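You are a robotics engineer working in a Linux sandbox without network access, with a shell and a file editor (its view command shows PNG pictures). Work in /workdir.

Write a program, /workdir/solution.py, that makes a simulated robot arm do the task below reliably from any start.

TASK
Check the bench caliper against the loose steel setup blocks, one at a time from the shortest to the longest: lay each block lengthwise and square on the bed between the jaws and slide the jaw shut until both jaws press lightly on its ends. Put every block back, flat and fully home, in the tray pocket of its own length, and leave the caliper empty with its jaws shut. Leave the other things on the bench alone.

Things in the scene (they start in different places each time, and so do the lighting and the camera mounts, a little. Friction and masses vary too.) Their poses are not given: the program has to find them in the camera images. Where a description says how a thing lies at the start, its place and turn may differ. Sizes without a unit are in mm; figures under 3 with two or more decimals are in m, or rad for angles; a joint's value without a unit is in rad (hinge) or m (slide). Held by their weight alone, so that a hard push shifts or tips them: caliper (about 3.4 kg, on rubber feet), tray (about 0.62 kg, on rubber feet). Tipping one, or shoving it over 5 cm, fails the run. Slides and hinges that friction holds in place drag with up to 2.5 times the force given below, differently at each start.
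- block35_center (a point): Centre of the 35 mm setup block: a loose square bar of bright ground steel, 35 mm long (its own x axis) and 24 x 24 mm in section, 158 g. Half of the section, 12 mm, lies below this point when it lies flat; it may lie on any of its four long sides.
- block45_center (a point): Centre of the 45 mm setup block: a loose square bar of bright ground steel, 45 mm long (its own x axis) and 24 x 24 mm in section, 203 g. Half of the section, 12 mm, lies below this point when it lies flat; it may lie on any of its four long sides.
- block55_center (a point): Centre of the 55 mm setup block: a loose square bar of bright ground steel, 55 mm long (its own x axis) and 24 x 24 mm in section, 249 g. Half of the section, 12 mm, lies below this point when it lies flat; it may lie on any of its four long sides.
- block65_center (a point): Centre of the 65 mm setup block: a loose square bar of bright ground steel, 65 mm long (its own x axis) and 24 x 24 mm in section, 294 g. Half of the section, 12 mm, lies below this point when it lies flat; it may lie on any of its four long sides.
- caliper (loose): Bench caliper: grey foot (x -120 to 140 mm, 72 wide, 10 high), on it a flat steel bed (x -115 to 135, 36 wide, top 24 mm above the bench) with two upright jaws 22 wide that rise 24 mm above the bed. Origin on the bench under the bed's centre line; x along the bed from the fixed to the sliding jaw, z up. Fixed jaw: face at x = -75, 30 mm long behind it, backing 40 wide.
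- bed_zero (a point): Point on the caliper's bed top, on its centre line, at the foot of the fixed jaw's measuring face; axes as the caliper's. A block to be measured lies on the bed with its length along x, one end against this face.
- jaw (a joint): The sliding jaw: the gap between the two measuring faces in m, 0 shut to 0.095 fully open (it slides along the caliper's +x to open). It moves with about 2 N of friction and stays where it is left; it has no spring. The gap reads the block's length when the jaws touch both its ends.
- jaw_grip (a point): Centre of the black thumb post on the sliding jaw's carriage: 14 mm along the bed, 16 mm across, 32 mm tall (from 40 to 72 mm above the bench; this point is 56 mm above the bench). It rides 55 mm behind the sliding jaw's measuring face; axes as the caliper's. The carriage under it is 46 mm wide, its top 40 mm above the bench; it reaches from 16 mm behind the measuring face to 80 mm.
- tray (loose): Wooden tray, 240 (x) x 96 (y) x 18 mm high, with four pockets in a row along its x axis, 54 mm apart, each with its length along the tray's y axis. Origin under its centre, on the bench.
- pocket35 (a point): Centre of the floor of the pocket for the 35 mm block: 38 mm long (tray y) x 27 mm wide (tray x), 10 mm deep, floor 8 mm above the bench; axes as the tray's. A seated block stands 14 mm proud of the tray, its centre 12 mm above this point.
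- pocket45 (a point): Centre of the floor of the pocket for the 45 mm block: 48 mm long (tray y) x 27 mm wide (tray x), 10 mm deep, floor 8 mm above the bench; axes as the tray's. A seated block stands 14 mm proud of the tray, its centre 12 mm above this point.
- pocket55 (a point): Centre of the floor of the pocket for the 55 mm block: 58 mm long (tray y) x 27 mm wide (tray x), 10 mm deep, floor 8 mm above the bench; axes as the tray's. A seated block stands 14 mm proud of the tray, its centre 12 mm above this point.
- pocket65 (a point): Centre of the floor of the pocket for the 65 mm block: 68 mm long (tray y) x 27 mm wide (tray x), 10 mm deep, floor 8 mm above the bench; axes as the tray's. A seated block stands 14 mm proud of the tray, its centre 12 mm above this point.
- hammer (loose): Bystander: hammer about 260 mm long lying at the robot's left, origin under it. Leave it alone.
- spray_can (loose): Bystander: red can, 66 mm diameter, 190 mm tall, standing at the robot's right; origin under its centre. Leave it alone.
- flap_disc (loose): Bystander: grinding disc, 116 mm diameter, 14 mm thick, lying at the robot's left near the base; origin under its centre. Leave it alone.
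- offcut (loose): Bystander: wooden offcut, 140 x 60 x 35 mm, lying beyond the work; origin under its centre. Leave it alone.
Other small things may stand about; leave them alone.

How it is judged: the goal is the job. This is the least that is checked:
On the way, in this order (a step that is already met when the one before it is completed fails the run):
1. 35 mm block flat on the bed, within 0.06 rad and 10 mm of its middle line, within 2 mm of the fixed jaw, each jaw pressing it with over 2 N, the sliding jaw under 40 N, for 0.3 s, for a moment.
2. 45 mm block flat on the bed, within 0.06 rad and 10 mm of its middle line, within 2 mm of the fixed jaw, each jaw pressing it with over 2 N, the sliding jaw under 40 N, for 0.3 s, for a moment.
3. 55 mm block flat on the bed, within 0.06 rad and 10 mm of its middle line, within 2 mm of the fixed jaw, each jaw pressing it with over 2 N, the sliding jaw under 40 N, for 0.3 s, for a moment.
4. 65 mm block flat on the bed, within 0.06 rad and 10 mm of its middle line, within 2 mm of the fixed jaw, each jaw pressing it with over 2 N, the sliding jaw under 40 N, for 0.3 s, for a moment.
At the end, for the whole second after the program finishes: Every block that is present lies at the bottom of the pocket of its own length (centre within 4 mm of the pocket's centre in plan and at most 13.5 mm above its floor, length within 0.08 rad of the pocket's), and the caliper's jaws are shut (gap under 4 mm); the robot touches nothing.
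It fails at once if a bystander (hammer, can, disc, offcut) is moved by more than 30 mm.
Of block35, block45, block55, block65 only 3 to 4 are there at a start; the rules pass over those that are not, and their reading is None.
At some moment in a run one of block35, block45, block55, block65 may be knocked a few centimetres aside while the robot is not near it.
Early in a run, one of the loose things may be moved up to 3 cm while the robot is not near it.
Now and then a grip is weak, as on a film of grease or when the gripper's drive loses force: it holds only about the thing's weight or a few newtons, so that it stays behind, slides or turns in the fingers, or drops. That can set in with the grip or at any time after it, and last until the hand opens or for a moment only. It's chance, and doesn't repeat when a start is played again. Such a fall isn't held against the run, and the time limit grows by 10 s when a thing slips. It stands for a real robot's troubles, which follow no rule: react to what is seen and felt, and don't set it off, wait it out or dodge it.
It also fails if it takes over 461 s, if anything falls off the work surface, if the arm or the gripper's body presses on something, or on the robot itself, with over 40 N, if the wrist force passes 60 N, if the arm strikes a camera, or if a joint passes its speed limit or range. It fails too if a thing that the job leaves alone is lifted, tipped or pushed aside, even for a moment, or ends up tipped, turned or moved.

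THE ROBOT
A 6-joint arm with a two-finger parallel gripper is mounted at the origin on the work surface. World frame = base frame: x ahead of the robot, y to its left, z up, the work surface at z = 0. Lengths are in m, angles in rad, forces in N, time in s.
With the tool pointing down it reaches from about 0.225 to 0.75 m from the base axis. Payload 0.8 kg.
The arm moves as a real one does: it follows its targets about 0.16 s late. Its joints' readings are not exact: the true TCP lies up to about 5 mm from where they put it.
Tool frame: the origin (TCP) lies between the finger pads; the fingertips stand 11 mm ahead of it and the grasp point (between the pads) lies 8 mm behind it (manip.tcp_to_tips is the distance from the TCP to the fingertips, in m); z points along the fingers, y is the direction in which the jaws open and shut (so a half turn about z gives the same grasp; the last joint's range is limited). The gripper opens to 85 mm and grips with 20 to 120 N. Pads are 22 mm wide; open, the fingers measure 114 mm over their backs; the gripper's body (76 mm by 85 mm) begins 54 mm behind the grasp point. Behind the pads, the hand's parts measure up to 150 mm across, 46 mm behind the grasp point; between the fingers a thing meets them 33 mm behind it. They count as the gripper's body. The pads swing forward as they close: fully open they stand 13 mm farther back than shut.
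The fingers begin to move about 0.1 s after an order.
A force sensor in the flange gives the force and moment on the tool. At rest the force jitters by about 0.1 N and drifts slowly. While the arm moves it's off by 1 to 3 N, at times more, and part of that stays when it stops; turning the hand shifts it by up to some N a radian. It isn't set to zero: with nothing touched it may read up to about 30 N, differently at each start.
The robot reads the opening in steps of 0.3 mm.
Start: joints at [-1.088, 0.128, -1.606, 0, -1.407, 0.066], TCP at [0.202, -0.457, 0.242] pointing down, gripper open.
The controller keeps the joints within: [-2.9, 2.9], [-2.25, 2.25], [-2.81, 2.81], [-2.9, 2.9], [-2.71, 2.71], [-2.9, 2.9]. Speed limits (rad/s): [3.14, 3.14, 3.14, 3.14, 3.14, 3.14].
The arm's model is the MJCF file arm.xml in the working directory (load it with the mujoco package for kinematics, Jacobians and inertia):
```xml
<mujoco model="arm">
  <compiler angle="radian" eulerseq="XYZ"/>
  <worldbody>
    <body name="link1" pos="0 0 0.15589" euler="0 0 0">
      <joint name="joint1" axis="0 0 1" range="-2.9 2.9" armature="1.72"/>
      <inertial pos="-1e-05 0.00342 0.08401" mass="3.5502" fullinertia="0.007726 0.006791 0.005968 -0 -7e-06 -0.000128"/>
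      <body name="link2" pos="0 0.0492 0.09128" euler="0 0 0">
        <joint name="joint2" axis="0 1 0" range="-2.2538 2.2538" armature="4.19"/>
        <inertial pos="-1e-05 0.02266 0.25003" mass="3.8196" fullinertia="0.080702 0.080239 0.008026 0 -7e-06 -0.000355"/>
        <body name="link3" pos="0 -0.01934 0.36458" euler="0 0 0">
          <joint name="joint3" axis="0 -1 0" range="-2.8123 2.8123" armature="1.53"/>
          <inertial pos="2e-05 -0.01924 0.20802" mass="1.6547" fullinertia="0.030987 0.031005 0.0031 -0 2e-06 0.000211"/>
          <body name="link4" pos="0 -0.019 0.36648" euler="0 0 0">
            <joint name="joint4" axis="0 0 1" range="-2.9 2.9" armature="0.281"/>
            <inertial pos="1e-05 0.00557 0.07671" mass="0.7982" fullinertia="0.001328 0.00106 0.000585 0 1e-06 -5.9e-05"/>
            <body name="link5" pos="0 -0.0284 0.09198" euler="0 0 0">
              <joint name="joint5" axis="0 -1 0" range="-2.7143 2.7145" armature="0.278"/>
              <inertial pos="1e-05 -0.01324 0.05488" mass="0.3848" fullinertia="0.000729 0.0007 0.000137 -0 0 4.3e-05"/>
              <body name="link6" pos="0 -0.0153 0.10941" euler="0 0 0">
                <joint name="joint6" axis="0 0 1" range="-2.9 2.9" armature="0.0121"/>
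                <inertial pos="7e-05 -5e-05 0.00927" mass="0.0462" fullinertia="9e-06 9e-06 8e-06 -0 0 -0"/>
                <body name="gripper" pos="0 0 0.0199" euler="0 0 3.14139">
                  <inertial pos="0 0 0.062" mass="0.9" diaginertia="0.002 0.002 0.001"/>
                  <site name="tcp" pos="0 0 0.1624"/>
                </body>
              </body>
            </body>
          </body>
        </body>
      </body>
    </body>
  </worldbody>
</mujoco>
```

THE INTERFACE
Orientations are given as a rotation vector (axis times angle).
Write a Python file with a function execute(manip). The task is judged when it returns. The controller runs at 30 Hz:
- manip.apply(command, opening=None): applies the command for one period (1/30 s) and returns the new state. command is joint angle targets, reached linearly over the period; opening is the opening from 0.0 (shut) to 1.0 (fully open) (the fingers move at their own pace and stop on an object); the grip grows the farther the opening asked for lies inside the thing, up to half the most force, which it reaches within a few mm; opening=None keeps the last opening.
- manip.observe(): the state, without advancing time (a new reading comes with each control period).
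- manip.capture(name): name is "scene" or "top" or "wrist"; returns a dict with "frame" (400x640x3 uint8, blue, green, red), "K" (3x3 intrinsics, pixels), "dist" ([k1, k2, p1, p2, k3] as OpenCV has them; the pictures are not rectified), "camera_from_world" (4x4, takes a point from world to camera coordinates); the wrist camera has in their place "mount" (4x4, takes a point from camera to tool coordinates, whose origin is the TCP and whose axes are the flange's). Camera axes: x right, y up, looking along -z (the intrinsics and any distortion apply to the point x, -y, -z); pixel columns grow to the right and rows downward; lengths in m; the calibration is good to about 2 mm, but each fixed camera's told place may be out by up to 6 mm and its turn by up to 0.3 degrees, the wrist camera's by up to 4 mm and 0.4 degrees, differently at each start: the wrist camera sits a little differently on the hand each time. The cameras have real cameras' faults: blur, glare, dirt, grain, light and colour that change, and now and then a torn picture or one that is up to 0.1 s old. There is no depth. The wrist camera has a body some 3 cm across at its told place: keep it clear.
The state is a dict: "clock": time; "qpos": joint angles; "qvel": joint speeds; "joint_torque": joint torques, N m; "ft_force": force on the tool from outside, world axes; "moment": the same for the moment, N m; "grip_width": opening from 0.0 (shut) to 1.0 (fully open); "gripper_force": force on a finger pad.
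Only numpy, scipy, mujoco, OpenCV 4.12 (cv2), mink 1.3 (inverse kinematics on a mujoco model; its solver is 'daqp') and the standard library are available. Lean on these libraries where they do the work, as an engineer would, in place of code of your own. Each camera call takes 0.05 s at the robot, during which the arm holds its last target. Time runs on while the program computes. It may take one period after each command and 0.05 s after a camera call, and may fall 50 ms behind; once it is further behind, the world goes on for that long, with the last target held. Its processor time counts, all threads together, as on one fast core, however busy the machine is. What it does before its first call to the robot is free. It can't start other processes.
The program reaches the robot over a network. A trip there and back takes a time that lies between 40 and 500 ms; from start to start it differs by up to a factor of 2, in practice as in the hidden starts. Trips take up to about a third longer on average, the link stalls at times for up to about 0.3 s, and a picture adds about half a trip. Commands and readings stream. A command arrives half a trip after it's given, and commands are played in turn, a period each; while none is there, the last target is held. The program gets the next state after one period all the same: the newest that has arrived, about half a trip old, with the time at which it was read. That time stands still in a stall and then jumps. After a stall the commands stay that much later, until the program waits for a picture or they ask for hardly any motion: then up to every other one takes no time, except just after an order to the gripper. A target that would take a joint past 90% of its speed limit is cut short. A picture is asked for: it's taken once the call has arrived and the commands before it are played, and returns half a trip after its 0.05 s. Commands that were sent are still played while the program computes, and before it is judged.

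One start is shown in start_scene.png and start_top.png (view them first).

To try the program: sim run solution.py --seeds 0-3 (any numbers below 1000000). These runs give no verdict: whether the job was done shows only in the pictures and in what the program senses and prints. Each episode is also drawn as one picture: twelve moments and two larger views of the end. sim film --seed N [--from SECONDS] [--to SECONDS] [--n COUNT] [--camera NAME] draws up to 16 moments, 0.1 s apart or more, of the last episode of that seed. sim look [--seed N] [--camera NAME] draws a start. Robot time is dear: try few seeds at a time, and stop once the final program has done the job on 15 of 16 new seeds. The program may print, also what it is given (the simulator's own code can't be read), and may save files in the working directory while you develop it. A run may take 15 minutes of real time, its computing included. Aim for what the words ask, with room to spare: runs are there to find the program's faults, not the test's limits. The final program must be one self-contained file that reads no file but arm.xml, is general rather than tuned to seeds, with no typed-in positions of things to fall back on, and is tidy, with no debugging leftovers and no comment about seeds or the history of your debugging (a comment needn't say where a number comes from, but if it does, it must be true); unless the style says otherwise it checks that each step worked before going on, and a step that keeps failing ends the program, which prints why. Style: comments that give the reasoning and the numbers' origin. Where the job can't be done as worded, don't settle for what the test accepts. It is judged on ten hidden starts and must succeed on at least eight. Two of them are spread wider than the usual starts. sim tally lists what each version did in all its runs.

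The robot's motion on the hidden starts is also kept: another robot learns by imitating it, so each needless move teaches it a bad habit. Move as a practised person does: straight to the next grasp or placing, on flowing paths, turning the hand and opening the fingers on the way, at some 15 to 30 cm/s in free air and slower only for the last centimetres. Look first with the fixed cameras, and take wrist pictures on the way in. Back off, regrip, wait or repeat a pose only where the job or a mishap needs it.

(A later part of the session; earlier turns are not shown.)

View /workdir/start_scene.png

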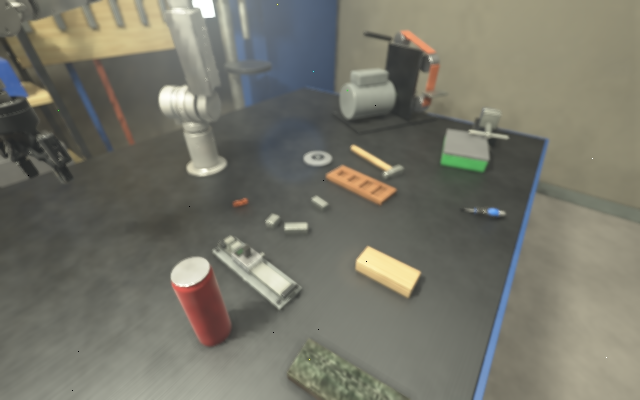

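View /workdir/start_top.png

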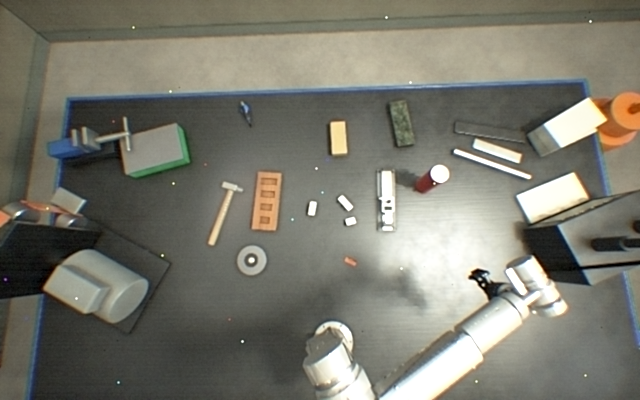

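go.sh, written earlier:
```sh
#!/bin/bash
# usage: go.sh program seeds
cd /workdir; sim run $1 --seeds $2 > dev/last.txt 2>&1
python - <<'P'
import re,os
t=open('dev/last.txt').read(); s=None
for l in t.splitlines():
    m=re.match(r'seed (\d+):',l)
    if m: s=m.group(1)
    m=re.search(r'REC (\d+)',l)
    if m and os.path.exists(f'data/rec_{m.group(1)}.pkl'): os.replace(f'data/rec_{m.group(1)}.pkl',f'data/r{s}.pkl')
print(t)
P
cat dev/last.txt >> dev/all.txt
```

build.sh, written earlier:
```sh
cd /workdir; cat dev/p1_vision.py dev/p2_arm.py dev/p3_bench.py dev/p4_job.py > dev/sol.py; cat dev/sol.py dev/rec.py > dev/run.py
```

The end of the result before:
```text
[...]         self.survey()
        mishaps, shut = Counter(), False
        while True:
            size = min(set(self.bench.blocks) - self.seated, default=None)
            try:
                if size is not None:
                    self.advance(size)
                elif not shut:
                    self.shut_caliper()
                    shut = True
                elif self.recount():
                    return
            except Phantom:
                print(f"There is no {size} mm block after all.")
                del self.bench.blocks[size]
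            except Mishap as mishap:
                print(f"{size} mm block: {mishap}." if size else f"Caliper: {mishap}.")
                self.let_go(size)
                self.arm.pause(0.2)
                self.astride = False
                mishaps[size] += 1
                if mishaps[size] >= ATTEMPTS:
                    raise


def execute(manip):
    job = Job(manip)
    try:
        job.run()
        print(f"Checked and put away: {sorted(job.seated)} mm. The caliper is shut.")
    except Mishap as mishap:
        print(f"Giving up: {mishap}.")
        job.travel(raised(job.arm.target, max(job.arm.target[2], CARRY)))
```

```bash
cd /workdir && sh dev/build.sh && wc -l solution.py && sed -n 1,760p solution.py | head -c 29000
```

```bash
cd /workdir && awk 'length>100 {print FILENAME": "FNR": "$0}' solution.py; cat dev/build.sh dev/go.sh; wc -l dev/p*.py; sim tally
```

```text
1577 solution.py
"""Check a bench caliper against loose setup blocks, then put the blocks in their tray.

The fixed cameras (4 mm a pixel) find things roughly. The wrist camera, which
calibrates its place on the finger pads, fits edge models to each thing just
before the hand goes down on it. Landings and the pressure on the jaw are felt
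with the force sensor. Every step is checked; after a mishap the block is found
again and the work goes on from whatever state it is in.
"""
from collections import Counter, namedtuple

import cv2
import mink
import mujoco
import numpy as np
from scipy.optimize import linear_sum_assignment
from scipy.spatial.transform import Rotation

cv2.setNumThreads(1)  # all threads' time is charged, so more of them gain nothing

# ---------------------------------------------------------------------------
# Geometry (m). From the task's description unless a comment says otherwise.
# ---------------------------------------------------------------------------
MM = 0.001
SIZES = (35, 45, 55, 65)  # block lengths in mm; they also serve as the blocks' names
SIDE = 0.024              # a block's section
BED_TOP = 0.024
FIXED_FACE = -0.075       # caliper x of the fixed measuring face
POST_BEHIND = 0.055       # from the sliding face to the thumb post's centre
POST_WIDTH = 0.016
MAX_GAP = 0.095
TRAY_TOP = 0.018
POCKET_FLOOR = 0.008
POCKET_X = {size: (i - 1.5) * 0.054 for i, size in enumerate(SIZES)}
STROKE = 0.085            # the gripper's full opening


def pose(x=0.0, y=0.0, z=0.0, yaw=0.0, pitch=0.0, roll=0.0):
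    """4x4 transform from a position and z-y-x angles."""
    T = np.eye(4)
    T[:3, :3] = Rotation.from_euler("ZYX", [yaw, pitch, roll]).as_matrix()
    T[:3, 3] = x, y, z
    return T


def transform(T, points):
    return np.asarray(points) @ T[:3, :3].T + T[:3, 3]


def wrap(angle, period=2 * np.pi):
    return (angle + period / 2) % period - period / 2


def tip_reach(width):
    """How far the fingertips stand ahead of the TCP at a given opening.

    The pads ride on a swinging link. Its radius and pivot are chosen to give
    the stated 11 mm when shut and about 13 mm less when fully open.
    """
    radius, pivot = 0.057, 0.006
    return 0.011 + np.sqrt(radius**2 - (width / 2 - pivot)**2) - np.sqrt(radius**2 - pivot**2)


# A shape is a list of boxes (x0, x1, y0, y1, z0, z1 in mm, shade). The outline
# of each top face is what gets matched; shade tells whether the face is as a
# rule brighter (+1) or darker (-1) than what surrounds it.
def block_shape(length, height=24, swell=0):
    """Origin at the block's centre; `swell` is added to both sides of the top face."""
    x, y = (length + swell) / 2, (24 + swell) / 2
    return [(-x, x, -y, y, -height / 2, height / 2, 1)]


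def tray_shape():
    """The pockets' rims are bevelled: the pictures show them 0.7 mm wider all round."""
    pockets = [(x / MM - 14.2, x / MM + 14.2, -size / 2 - 2.2, size / 2 + 2.2, 18, 18, -1)
               for size, x in POCKET_X.items()]
    return [(-120, 120, -48, 48, 0, 18, 1)] + pockets


def caliper_shape(gap):
    """Backing, end stop, display and the bevelled outlines were measured in wrist pictures."""
    face = (FIXED_FACE + gap) / MM
    return [(-119.7, 139.7, -35.6, 35.6, 0, 10, 1),               # foot
            (-115, 135, -18, 18, 10, 24, 1),                      # bed
            (-91.2, -75.4, -11, 11, 24, 48, 1),                   # fixed jaw
            (-104.7, -85.5, -18.8, 18.8, 24, 39.2, -1),           # its backing
            (125.2, 136.9, -19, 19, 24, 33.3, -1),                # end stop
            (face + 0.2, face + 15.8, -10.8, 10.8, 24, 48, 1),    # sliding jaw
            (face + 17.3, face + 78.6, -21.8, 21.8, 14, 40, 1),   # carriage
            (face + 20.9, face + 41, -18.1, 18.1, 40, 41.9, -1),  # display
            (face + 48.1, face + 61.5, -7.7, 7.7, 40, 72, -1)]    # thumb post


# Short pieces of edge: middle, half-length vector, outward direction, shade.
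Edges = namedtuple("Edges", "middle half outward shade")


def outline(shape, T, layout=None):
    """Cut the top faces' outlines into pieces of about 8 mm, placed at pose T.

    The number of pieces follows `layout`, so that it stays the same while a
    fit varies the shape's sizes.
    """
    def corners(boxes):
        return np.asarray(boxes, float)[:, [[0, 2, 5], [1, 2, 5], [1, 3, 5], [0, 3, 5]]] * MM

    def sides(boxes):
        return (np.roll(corners(boxes), -1, axis=1) - corners(boxes)).reshape(-1, 3)

    count = np.ceil(np.linalg.norm(sides(layout or shape), axis=1) / 0.00801).astype(int)
    side = np.repeat(np.arange(len(count)), count)
    index = np.arange(len(side)) - np.repeat(np.cumsum(count) - count, count)
    step = sides(shape)[side] / count[side, None]
    middle = corners(shape).reshape(-1, 3)[side] + step * (index[:, None] + 0.5)
    outward = np.array([[0, -1, 0], [1, 0, 0], [0, 1, 0], [-1, 0, 0]])[side % 4]
    R = T[:3, :3]
    return Edges(transform(T, middle), step / 2 @ R.T, outward @ R.T,
                 np.asarray(shape)[side // 4, 6])


def hidden(points, eye, shape, T):
    """Which points the shape's boxes hide from the eye (ray against slabs)."""
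    inverse = np.linalg.inv(T)
    start = transform(inverse, points)[:, None]
    ray = transform(inverse, eye) - start + 1e-12
    boxes = np.asarray(shape, float) * MM
    boxes = boxes[boxes[:, 5] > boxes[:, 4]]
    skin = 0.2 * MM  # keeps a box from hiding its own edges
    a, b = (boxes[:, 0:6:2] + skin - start) / ray, (boxes[:, 1:6:2] - skin - start) / ray
    enter, leave = np.minimum(a, b).max(axis=2), np.maximum(a, b).min(axis=2)
    return ((enter < leave) & (leave > 0)).any(axis=1)


def footprint(shape, T, margin=0.0):
    """Corners in plan of the shape's first box."""
    x0, x1, y0, y1 = np.array(shape[0][:4]) * MM + margin * np.array([-1, 1, -1, 1])
    return transform(T, [[x0, y0, 0], [x1, y0, 0], [x1, y1, 0], [x0, y1, 0]])[:, :2]


def clearance(points, things):
    """Least distance from the points to the things' boxes; negative inside one."""
    least = np.inf
    for shape, T in things:
        local, boxes = transform(np.linalg.inv(T), points)[:, None], np.array(shape) * MM
        outside = np.maximum(boxes[:, 0:6:2] - local, local - boxes[:, 1:6:2])
        least = min(least, outside.max(axis=2).min())
    return least


def surface_height(points, things, level):
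    """Height of the topmost surface under each point; flat boxes are the tray's pockets."""
    heights = np.full(len(points), level)
    for shape, T in things:
        x, y, _ = transform(np.linalg.inv(T), points).T / MM
        top = np.zeros(len(points))
        for x0, x1, y0, y1, z0, z1, _ in shape:
            inside = (x0 < x) & (x < x1) & (y0 < y) & (y < y1)
            top[inside] = POCKET_FLOOR if z0 == z1 else np.maximum(top[inside], z1 * MM)
        heights = np.where(top > 0, np.maximum(heights, T[2, 3] + top), heights)
    return heights


def hand_shape(width):
    """Boxes in the tool frame that cover the hand as the wrist pictures show it."""
    w, tip = width / 2 / MM, tip_reach(width) / MM
    right = [(-12, 12, w + 0.2, w + 13, tip - 40, tip - 1, 0),     # pad
             (-15, 15, w + 2, w + 17, tip - 60, tip - 39, 0),      # finger
             (-20, 20, w + 1, w + 15, -100, tip - 54, 0),          # inner link
             (-20, 20, w + 15, w + 34, -100, tip - 56, 0),         # outer link
             (-20, 20, w / 2 + 1, 70, -100, tip - 72, 0)]          # knuckles
    left = [(x0, x1, -y1, -y0, z0, z1, 0) for x0, x1, y0, y1, z0, z1, _ in right]
    return right + left + [(-20, 20, -45, 45, -110, -70, 0)]       # palm


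def pad_edges(width):
    """Edges of the finger pads in the tool frame, as measured in wrist pictures.

    Shade -1 marks borders between two parts of the finger, which always look
    the same; shade 0 marks the silhouette, whose contrast depends on the bench.
    The tips are put 3 mm short, which makes seen heights agree with felt ones.
    """
    w, tip, rows = width / 2 / MM, tip_reach(width) / MM - 3, []
    along_x, along_y, along_z = np.eye(3)
    for s in (-1, 1):
        rows += [((x, s * (w - 0.2), tip), along_x, -s * along_y, 0)
                 for x in np.linspace(-8, 8, 8)]    # tip, gripping side
        rows += [((10.8, s * (w + y), tip), along_y, along_x, 0)
                 for y in np.linspace(1, 5, 6)]     # tip, camera's side
        rows += [((10.8, s * (w + 1.65), tip - z), along_z, s * along_y, -1)
                 for z in np.linspace(3, 33, 8)]    # black rubber against grey pad
        rows += [((10.8, s * (w + 7.0), tip - z), along_z, -s * along_y, -1)
                 for z in np.linspace(17, 33, 5)]   # black finger against grey pad
    rows += [((-9.3, 0.2 - w, tip - z), along_z, along_y, 0)
             for z in np.linspace(4, 24, 6)]        # the one far edge that shows
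    middle, half, outward, shade = map(np.array, zip(*rows))
    return Edges(middle * MM, half * MM, outward, shade)


# ---------------------------------------------------------------------------
# Vision: a coarse search for outlines, then a fit of the model to the edges.
# ---------------------------------------------------------------------------
class View:
    """One picture and the pose of the camera that took it."""

    def __init__(self, shot, world_from_camera):
        frame = shot["frame"]
        if np.any(shot["dist"]):
            frame = cv2.undistort(frame, shot["K"], shot["dist"])
        self.image = cv2.GaussianBlur(frame.astype(np.float32), (0, 0), 0.7)
        self.K = shot["K"] @ np.diag([1.0, -1.0, -1.0])
        self.blockers = []  # (shape, pose) of whatever stands in front: hand, held block
        self.place(world_from_camera)
        # Logarithms make contrast independent of the light; the offset keeps
        # the grain in black areas from counting as contrast.
        blue, green, red = cv2.split(cv2.log(self.image + 12))
        self.planes = {"grey": (blue + 2 * green + red) / 4, "red": red, "blue": blue,
                       "wood": red - blue}

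    def place(self, world_from_camera):
        self.eye = world_from_camera[:3, 3]
        self.P = self.K @ np.linalg.inv(world_from_camera)[:3]

    def project(self, points):
        h = transform(self.P, points)
        return h[..., :2] / np.maximum(h[..., 2:], 1e-3)

    def sees(self, points, blockers=()):
        pixels = self.project(points)
        seen = ((pixels > 4) & (pixels < np.array(self.image.shape[1::-1]) - 5)).all(axis=1)
        for shape, T in [*self.blockers, *blockers]:
            seen &= ~hidden(points, self.eye, shape, T)
        return seen

    def masked(self, plane, blur):
        """A blurred colour plane, NaN wherever a blocker is in the way."""
        mask = np.zeros(self.image.shape[:2], np.uint8)
        for shape, T in self.blockers:
            for box in shape:
                corners = np.stack(np.meshgrid(box[0:2], box[2:4], box[4:6]), -1).reshape(-1, 3)
                pixels = np.clip(self.project(transform(T, corners * MM)), -1e4, 1e4)
                cv2.fillConvexPoly(mask, cv2.convexHull(pixels.astype(np.int32)), 1)
        return np.where(mask, np.nan, cv2.GaussianBlur(self.planes[plane], (0, 0), blur))

    def redness(self, points):
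        """Log of red over blue at the points: about 0 on steel and bench, 0.5 to 1 on wood."""
        return self.sample(self.planes["wood"], self.project(points))

    def sample(self, image, pixels):
        flat = pixels.reshape(len(pixels), -1, 2).astype(np.float32)
        values = cv2.remap(image, flat, None, cv2.INTER_LINEAR, borderMode=cv2.BORDER_REPLICATE)
        return values.reshape(pixels.shape[:-1] + image.shape[2:])

    def project_edges(self, edges):
        """Each piece's middle, half-length vector and outward normal in the picture."""
        middle = self.project(edges.middle)
        half = self.project(edges.middle + edges.half) - middle
        normal = half[:, ::-1] * [1, -1] / (np.linalg.norm(half, axis=1, keepdims=True) + 1e-9)
        outward = self.project(edges.middle + MM * edges.outward) - middle
        normal *= np.sign((normal * outward).sum(axis=1, keepdims=True))
        return middle, half, normal

    def find_edges(self, edges, reach, wood=False):
        """Look up to `reach` pixels to either side of each piece for its edge.

        Returns the pixel found, the piece's normal in the picture, a weight
        from 0 (no edge) to 1 (a clear one), and whether glare whites the piece out.
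        """
        middle, half, normal = self.project_edges(edges)
        across = np.arange(-reach - 1, reach + 1.01, 0.5)
        along = np.linspace(-0.7, 0.7, 5)
        pixels = (middle[:, None, None] + across[:, None, None] * normal[:, None, None]
                  + along[:, None] * half[:, None, None])
        colour = self.sample(self.image, pixels).mean(axis=2)
        drop = (colour[:, :-2] - colour[:, 2:]) * edges.shade[:, None, None]
        grey = drop @ [0.25, 0.5, 0.25]
        # Glare can reverse an edge's contrast, so the wrong sign still counts a little.
        strength = np.maximum(grey, -0.3 * grey)
        # Wood can be as bright as the bench or as steel, but is always redder.
        strength = np.maximum(strength, (drop[..., 2] - drop[..., 0]) * (1 if wood else -0.7))
        strength /= colour.mean(axis=(1, 2))[:, None] + 12
        before, peak, after = strength[:, :-2], strength[:, 1:-1], strength[:, 2:]
        offsets = across[2:-2]
        merit = peak * ((peak >= before) & (peak > after))
        best = (merit * np.exp(-0.5 * (offsets / reach)**2)).argmax(axis=1)
        a, b, c, found = (v[np.arange(len(best)), best] for v in (before, peak, after, merit))
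        offset = offsets[best] + np.clip(0.25 * (a - c) / (a - 2 * b + c - 1e-9), -0.25, 0.25)
        weight = found**2 / (found**2 + 0.03**2)
        blind = (colour[..., 1].min(axis=1) > 215) & (weight < 0.6)
        return middle + offset[:, None] * normal, normal, weight, blind


# support: share of the visible outline that lies on an edge of the picture;
# seen: share of the outline that is visible; sigma: each parameter's uncertainty.
Fit = namedtuple("Fit", "p support seen sigma")


def fit_model(view, model, start, sigma, reaches=(6, 3, 2), wood=False, blockers=()):
    """Fit model(p) -> (shape, pose) to the picture, with a prior of start +- sigma."""
    start, sigma = np.array(start, float), np.array(sigma, float)
    layout, T = model(start)
    edges = outline(layout, T)
    seen = view.sees(edges.middle, [(layout, T), *blockers])
    if wood:  # a wooden wall that faces the camera shows now its top edge, now its foot
        seen &= (edges.shade < 0) | (((view.eye - edges.middle) * edges.outward).sum(axis=1) < 0)
    if seen.sum() < 4:
        return Fit(start, 0.0, 0.0, sigma)

    def edges_at(u):  # u: the parameters' distance from the start, in sigmas
        return Edges(*(part[seen] for part in outline(*model(start + u * sigma), layout)))

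    u, unit = np.zeros(len(start)), np.eye(len(start))
    nudged = np.array([edges_at(0.01 * e).middle for e in unit])
    motion = (view.project(nudged) - view.project(edges_at(u).middle)) / 0.01
    for reach in reaches:
        edges = edges_at(u)
        found, normal, weight, blind = view.find_edges(edges, reach, wood)
        J = np.einsum("ni,kni->nk", normal, motion)
        target = ((found - view.project(edges.middle)) * normal).sum(axis=1) + J @ u
        for scale in np.geomspace(reach, reach / 3, 5):  # pixels; drops false edges step by step
            w = weight / (1 + ((target - J @ u) / scale)**2)**2 / 0.5**2
            information = J.T @ (w[:, None] * J) + unit
            u = np.linalg.solve(information, J.T @ (w * target))
    # An edge may be a pixel off, or from close up by the 0.8 mm that bevels make.
    tolerance = max(1.0, 0.8 * MM * view.K[0, 0] / (view.eye[2] - T[2, 3]))
    agreement = (weight * np.exp(-0.5 * ((target - J @ u) / tolerance)**2))[~blind]
    return Fit(start + u * sigma, agreement.sum() / max(len(agreement), 4),
               len(agreement) / len(seen), sigma * np.sqrt(np.diag(np.linalg.inv(information))))


def search(views, shapes, centre, radius, yaws, cell, base=0.0, plane="grey", count=1,
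           avoid=()):
    """Best places (score, x, y, yaw, shape index) for level shapes at height `base`.

    For each yaw the pictures are redrawn from above on a grid turned with the
    shape. Its edges then run along rows and columns, where running sums score
    all positions at once. Places inside the outlines in `avoid` are passed over.
    """
    margin = int(max(np.abs(np.array(s)[:, :4]).max() for s in shapes) * MM / cell) + 3
    inner = 2 * int(radius / cell) + 1
    n = inner + 2 * margin
    sources = []
    for view in views:
        pixel = np.linalg.norm(view.eye - [*centre, base]) / view.K[0, 0]
        sources.append(view.masked(plane, 0.5 * cell / pixel))

    def window(sums, col, row):
        return sums[margin + row:margin + row + inner, margin + col:margin + col + inner]

    peaks = []
    for yaw in yaws:
        axes = pose(yaw=yaw)[:2, :2] * cell
        corner = centre - axes @ [n // 2, n // 2]
        scores = np.zeros((len(shapes), inner, inner), np.float32)
        for view, source in zip(views, sources):
            sums = {}
            for top in {box[5] for shape in shapes for box in shape}:
                grid = np.vstack([np.c_[axes, corner], [0, 0, base + top * MM], [0, 0, 1]])
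                flat = cv2.warpPerspective(source, view.P @ grid, (n, n),
                                           flags=cv2.INTER_LINEAR | cv2.WARP_INVERSE_MAP,
                                           borderValue=np.nan)
                gx, gy = cv2.Sobel(flat, -1, 1, 0), cv2.Sobel(flat, -1, 0, 1)
                norm = cv2.magnitude(gx, gy) + 0.4  # a step of 10 % counts as half an edge
                sums[top] = (np.cumsum(cv2.patchNaNs(gx / norm), axis=0),
                             np.cumsum(cv2.patchNaNs(gy / norm), axis=1))
            for score, shape in zip(scores, shapes):
                total, weights = 0, 0
                for *extent, _, top, shade in shape:
                    x0, x1, y0, y1 = np.rint(np.array(extent) * MM / cell).astype(int).tolist()
                    sx, sy = sums[top]
                    for rise, length in ((window(sx, x0, y1) - window(sx, x0, y0), y1 - y0),
                                         (window(sx, x1, y0) - window(sx, x1, y1), y1 - y0),
                                         (window(sy, x1, y0) - window(sy, x0, y0), x1 - x0),
                                         (window(sy, x0, y1) - window(sy, x1, y1), x1 - x0)):
                        # Weighing sides by the root of their length lets the ends count.
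                        total += np.maximum(shade * rise, -0.5 * shade * rise) / length**0.5
                        weights += length**0.5
                score += total / weights / len(views)
        for index, score in enumerate(scores):
            for polygon in avoid:
                cells = (polygon - corner) @ axes / cell**2 - margin
                cv2.fillConvexPoly(score, np.rint(cells).astype(np.int32), 0)
            for _ in range(count):
                _, value, _, at = cv2.minMaxLoc(score)
                peaks.append((value, *(corner + axes @ np.add(at, margin)), yaw, index))
                cv2.circle(score, at, int(SIDE / cell), 0, -1)
    best = []
    for peak in sorted(peaks, reverse=True):
        if all(np.hypot(peak[1] - b[1], peak[2] - b[2]) > SIDE for b in best):
            best.append(peak)
            if len(best) == count:
                break
    return best


def tray_model(p):
    """p: x, y, z, yaw, pitch, roll."""
    return tray_shape(), pose(*p)


def offcut_model(p):
    """p: x, y, z, yaw."""
    return [(-70, 70, -30, 30, 0, 35, 1)], pose(*p)


def caliper_model(p):
    """p: x, y, z, yaw, pitch, roll, gap."""
    return caliper_shape(p[6]), pose(*p[:6])


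def block_model(p):
    """p: x, y, z, yaw, pitch, roll, length, swell.

    Bevels make the top look up to 1.5 mm smaller, blur makes it look larger: `swell`.
    """
    return block_shape(p[6] / MM, swell=p[7] / MM), pose(*p[:6])


def upright_model(p):
    """A block that stands on its end; p as for block_model."""
    return block_shape(SIDE / MM, p[6] / MM, p[7] / MM), pose(*p[:6])


def level_block(x, y, z, yaw, size):
    return np.array([x, y, z, yaw, 0, 0, size * MM, 0])


class WristCamera:
    """The wrist camera, which finds its own place on the hand from the finger pads.

    Its told place may be 4 mm out, on top of 2 mm for the calibration, while a
    pocket leaves 1.5 mm. Every picture of the empty hand votes on a grid of shifts.
    """

    def __init__(self):
        grid = np.meshgrid(np.arange(-6, 6.1, 0.5), np.arange(-6, 6.1, 0.5), np.arange(-7, 7.1))
        self.shifts = np.stack(grid, axis=-1).reshape(-1, 3) * MM
        self.votes = np.zeros(len(self.shifts))
        self.shift = np.zeros(3)

    def calibrate(self, view, width):
        """`view` is placed in the tool frame."""
        edges = pad_edges(width)
        normal = view.project_edges(edges)[2]
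        grey = view.planes["grey"]
        gradient = cv2.merge([cv2.Sobel(grey, -1, 1, 0), cv2.Sobel(grey, -1, 0, 1)])
        pixels = view.project(edges.middle - self.shifts[:, None])
        rise = np.einsum("snk,nk->sn", view.sample(gradient, pixels), normal)
        rise = np.maximum(rise, np.where(edges.shade, 0, -0.5) * rise)
        self.votes += np.sqrt(rise + 0.05).sum(axis=1)  # the root favours many edges over one
        keep = np.argsort(self.votes)[-3000:]           # later pictures need only the plausible
        self.shifts, self.votes = self.shifts[keep], self.votes[keep]
        self.shift = np.average(self.shifts, 0, np.exp((self.votes - self.votes[-1]) / 1.5))

    def view(self, shot, tool, width, empty):
        view = View(shot, shot["mount"])
        if empty:
            self.calibrate(view, width)
        view.place(tool @ pose(*self.shift) @ shot["mount"])
        view.blockers.append((hand_shape(width), tool))
        return view


# ---------------------------------------------------------------------------
# Motion
# ---------------------------------------------------------------------------
PERIOD = 1 / 30
FREE_SPEED = 0.28   # m/s in free air
TURN_SPEED = 1.6    # rad/s; with the base's share the last joint stays under its 3.14
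RAMP = 0.45         # s to reach FREE_SPEED: about 1 m/s^2 at most, a tenth of gravity
MOST_DRAG = 5.5     # N: 2.5 times the jaw's 2 N, and a block pushed along the bed
STIFFNESS = 4000    # N/m by which the hand gives way sideways, as measured on the jaw
LEVER = 0.187       # m from the sensor in the flange to a held block's underside
POINT_DOWN = pose(roll=np.pi)

# high: by how much the landing came early; where: the contact's x, y from the hand's axis.
Landing = namedtuple("Landing", "high where")


def hand_pose(target):
    """Tool pose for a target (x, y, z, yaw, pitch); pitch 0 points straight down."""
    return pose(*target) @ POINT_DOWN


def raised(target, z):
    return np.r_[target[:2], z, target[3:]]


def progress(t, duration, ramp):
    """Share of a leg covered at time t: cosine ramps around a constant speed."""
    def run_up(t):
        u = np.clip(t / ramp, 0, 1)
        return ramp * (u - np.sin(np.pi * u) / np.pi) / 2 + max(t - ramp, 0)
    return (run_up(t) - run_up(t - duration + ramp)) / (duration - ramp)


class Arm:
    """Straight, blended hand motions on top of the joint interface."""

    def __init__(self, manip):
        model = mujoco.MjModel.from_xml_path("arm.xml")
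        self.commanded, self.measured = mink.Configuration(model), mink.Configuration(model)
        self.task = mink.FrameTask("tcp", "site", position_cost=1.0, orientation_cost=0.3)
        self.manip = manip
        self.state = manip.observe()
        self.commanded.update(self.state["qpos"])
        T = self.tool
        self.target = np.array([*T[:3, 3], np.arctan2(T[1, 0], T[0, 0]), 0.0])
        self.opening = self.entry = STROKE  # ordered now, and before the last grip
        self.faltered = False  # the present grip has been weak at some moment
        self.delay = 0.7  # s from a command to its report; the worst case until measured

    @property
    def tool(self):
        self.measured.update(self.state["qpos"])
        return self.measured.get_transform_frame_to_world("tcp", "site").as_matrix()

    @property
    def width(self):
        return self.state["grip_width"] * STROKE

    @property
    def force(self):
        return np.array(self.state["ft_force"])

    @property
    def firm(self):
        """A sound grip reads 60 N; when the drive fails, about 4."""
        return self.state["gripper_force"] > 35

    @property
    def empty(self):
        """With a thing between them the fingers stop about 2 mm short of their order."""
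        return self.width < self.opening + 0.8 * MM

    def step(self, target=None):
        """One control period, toward a new target or holding the last."""
        if target is not None:
            self.target, before = target, self.commanded.q
            self.task.set_target(mink.SE3.from_matrix(hand_pose(target)))
            for _ in range(2):
                velocity = mink.solve_ik(self.commanded, [self.task], 1.0, "daqp", damping=1e-6)
                self.commanded.integrate_inplace(velocity, 1.0)
            most = 2.7 * PERIOD  # near a singularity, stay under the joints' 3.14 rad/s
            self.commanded.update(np.clip(self.commanded.q, before - most, before + most))
        self.state = self.manip.apply(self.commanded.q, self.opening / STROKE)
        self.faltered = self.faltered or not self.firm

    def move(self, *legs, stop=None):
        """Follow legs of (target, speed); each speeds up while the one before slows down.

        Brakes and returns False as soon as stop() is true.
        """
        origin = previous = self.target
        plan, end, last_ramp = [], 0.0, 0.0
        for target, speed in legs:
            delta = np.asarray(target) - previous
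            turn = abs(delta[3]) + 2 * abs(delta[4])  # leaning takes more of the wrist joints
            travel = max(np.linalg.norm(delta[:3]) / speed, turn / TURN_SPEED)
            ramp = np.clip(np.sqrt(travel * RAMP * speed / FREE_SPEED), 0.12, RAMP)
            duration = max(travel, ramp) + ramp
            begin = end - min(ramp, last_ramp)
            plan.append((delta, begin, duration, ramp))
            previous, end, last_ramp = previous + delta, begin + duration, ramp
        t, rate, stopped, trail = 0.0, 1.0, False, []
        while t < end and rate > 0:
            t += rate * PERIOD
            before = self.target
            self.step(origin + sum(d * progress(t - t0, T, r) for d, t0, T, r in plan))
            speed = np.linalg.norm((self.target - before)[:3]) / PERIOD
            trail.append(self.commanded.q)
            if speed > 0.8 * FREE_SPEED and t > 1.0:  # how many commands back is the report?
                apart = np.linalg.norm(trail[::-1] - self.state["qpos"], axis=1)
                self.delay += 0.3 * (apart.argmin() * PERIOD - self.delay)
            stopped = stopped or bool(stop and stop())
            if stopped:  # brake at 1.2 m/s^2, a turn counting at 0.15 m radius
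                turn = 0.15 * np.abs(self.target - before)[3:].max() / PERIOD
                rate *= 1 - 1.2 * PERIOD / max(speed, turn, 1e-9)
        return not stopped

    def wait(self, seconds, until=None):
        """Hold still. Time is the robot's own, which stands still while the link stalls."""
        deadline = self.state["clock"] + seconds
        while self.state["clock"] < deadline:
            if until and until():
                return True
            self.step()
        return False

    def lag(self):
        """Distance from the reported hand to its target, a turn counting at 0.1 m radius."""
        error = np.linalg.inv(hand_pose(self.target)) @ self.tool
        return np.linalg.norm(error[:3, 3]) + 0.1 * Rotation.from_matrix(error[:3, :3]).magnitude()

    def pause(self, seconds):
        """Queue this much standing still, without waiting for any report."""
        for _ in range(round(seconds / PERIOD)):
            self.step()

    def grip(self, size):
        """Close on a thing of this size and tell whether it is held firmly."""
        self.entry, self.opening = self.opening, size - 0.004  # a few mm inside gives the full force
        self.wait(self.delay + 0.8, lambda: self.empty or (self.firm and self.width < size))
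        self.faltered = False
        return self.firm and not self.empty and self.width < size + 0.002

    def release(self, opening):
        """Open the fingers; they start after 0.1 s and need as long again to come clear."""
        self.opening = opening
        self.pause(0.2)
```

```text
solution.py: 600:         self.entry, self.opening = self.opening, size - 0.004  # a few mm inside gives the full force
solution.py: 770:         return level_block(x, y, self.level + POCKET_FLOOR + SIDE / 2, self.tray[3] + np.pi / 2, size)
solution.py: 793:         wood = redness([(px, side * 0.036, TRAY_TOP) for px in (-0.1, -0.054, 0) for side in (-1, 1)])
solution.py: 796:         shares = {size: (min(redness([(px + dx, py, POCKET_FLOOR + SIDE) for py in (-0.006, 0, 0.006)])
solution.py: 920:                 row += weight * (2 * merit(fit) - 1) * np.exp(-0.5 * miss**2) * (error / spread)**0.5
solution.py: 1211:         near, yaw = bench.blocks[size][:2].copy(), self.hand_yaw(bench.blocks[size], bench.blocks[size][3])
solution.py: 1222:             above *= np.clip(np.hypot(*above), 0.27, 0.78 - 0.3 * height) / np.hypot(*above)  # in reach
solution.py: 1295:                               [0.0005 + 0.004 * abs(pitch), 0.0004, 0.003, 0.005, 0.1, FIXED, 0.0007],
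cd /workdir; cat dev/p1_vision.py dev/p2_arm.py dev/p3_bench.py dev/p4_job.py > dev/sol.py; cat dev/sol.py dev/rec.py > dev/run.py
cat dev/sol.py dev/inject.py dev/rec.py > dev/drop.py
cat dev/sol.py dev/inject2.py dev/rec.py > dev/odd.py
grep -v '# DBG$' dev/sol.py > solution.py
#!/bin/bash
# usage: go.sh program seeds
cd /workdir; sim run $1 --seeds $2 > dev/last.txt 2>&1
python - <<'P'
import re,os
t=open('dev/last.txt').read(); s=None
for l in t.splitlines():
    m=re.match(r'seed (\d+):',l)
    if m: s=m.group(1)
    m=re.search(r'REC (\d+)',l)
    if m and os.path.exists(f'data/rec_{m.group(1)}.pkl'): os.replace(f'data/rec_{m.group(1)}.pkl',f'data/r{s}.pkl')
print(t)
P
cat dev/last.txt >> dev/all.txt
  459 dev/p1_vision.py
  215 dev/p2_arm.py
  358 dev/p3_bench.py
   62 dev/p3_exp.py
  558 dev/p4_job.py
    9 dev/probe0.py
 1661 total
version 1, dev/probe0.py: 1 runs, on seeds 0; peak wrist force 0 N, highest fall 0 mm, largest shift of a thing to be left alone 0 mm
version 2, dev/survey.py: 5 runs, on seeds 8-12; peak wrist force 2 N, highest fall 0 mm, largest shift of a thing to be left alone 0 mm
version 3, dev/exp.py: 2 runs, on seeds 0-1; peak wrist force 61 N, highest fall 2 mm, largest shift of a thing to be left alone 1 mm
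version 4, dev/run.py: 1 runs, on seeds 1; peak wrist force 0 N, highest fall 0 mm, largest shift of a thing to be left alone 0 mm
version 5, dev/run.py: 1 runs, on seeds 1; peak wrist force 30 N, highest fall 1 mm, largest shift of a thing to be left alone 0 mm
version 6, dev/run.py: 2 runs, on seeds 2-3; peak wrist force 36 N, highest fall 0 mm, largest shift of a thing to be left alone 0 mm
version 7, dev/run.py: 3 runs, on seeds 4-6; peak wrist force 16 N, highest fall 0 mm, largest shift of a thing to be left alone 0 mm
version 8, dev/drop.py: 2 runs, on seeds 7-8; peak wrist force 29 N, highest fall 52 mm, largest shift of a thing to be left alone 0 mm
version 9, dev/odd.py: 1 runs, on seeds 7; peak wrist force 25 N, highest fall 0 mm, largest shift of a thing to be left alone 0 mm
version 10, dev/run.py: 3 runs, on seeds 9,11-12; peak wrist force 14 N, highest fall 0 mm, largest shift of a thing to be left alone 0 mm
The program as it stands hasn't run.
```

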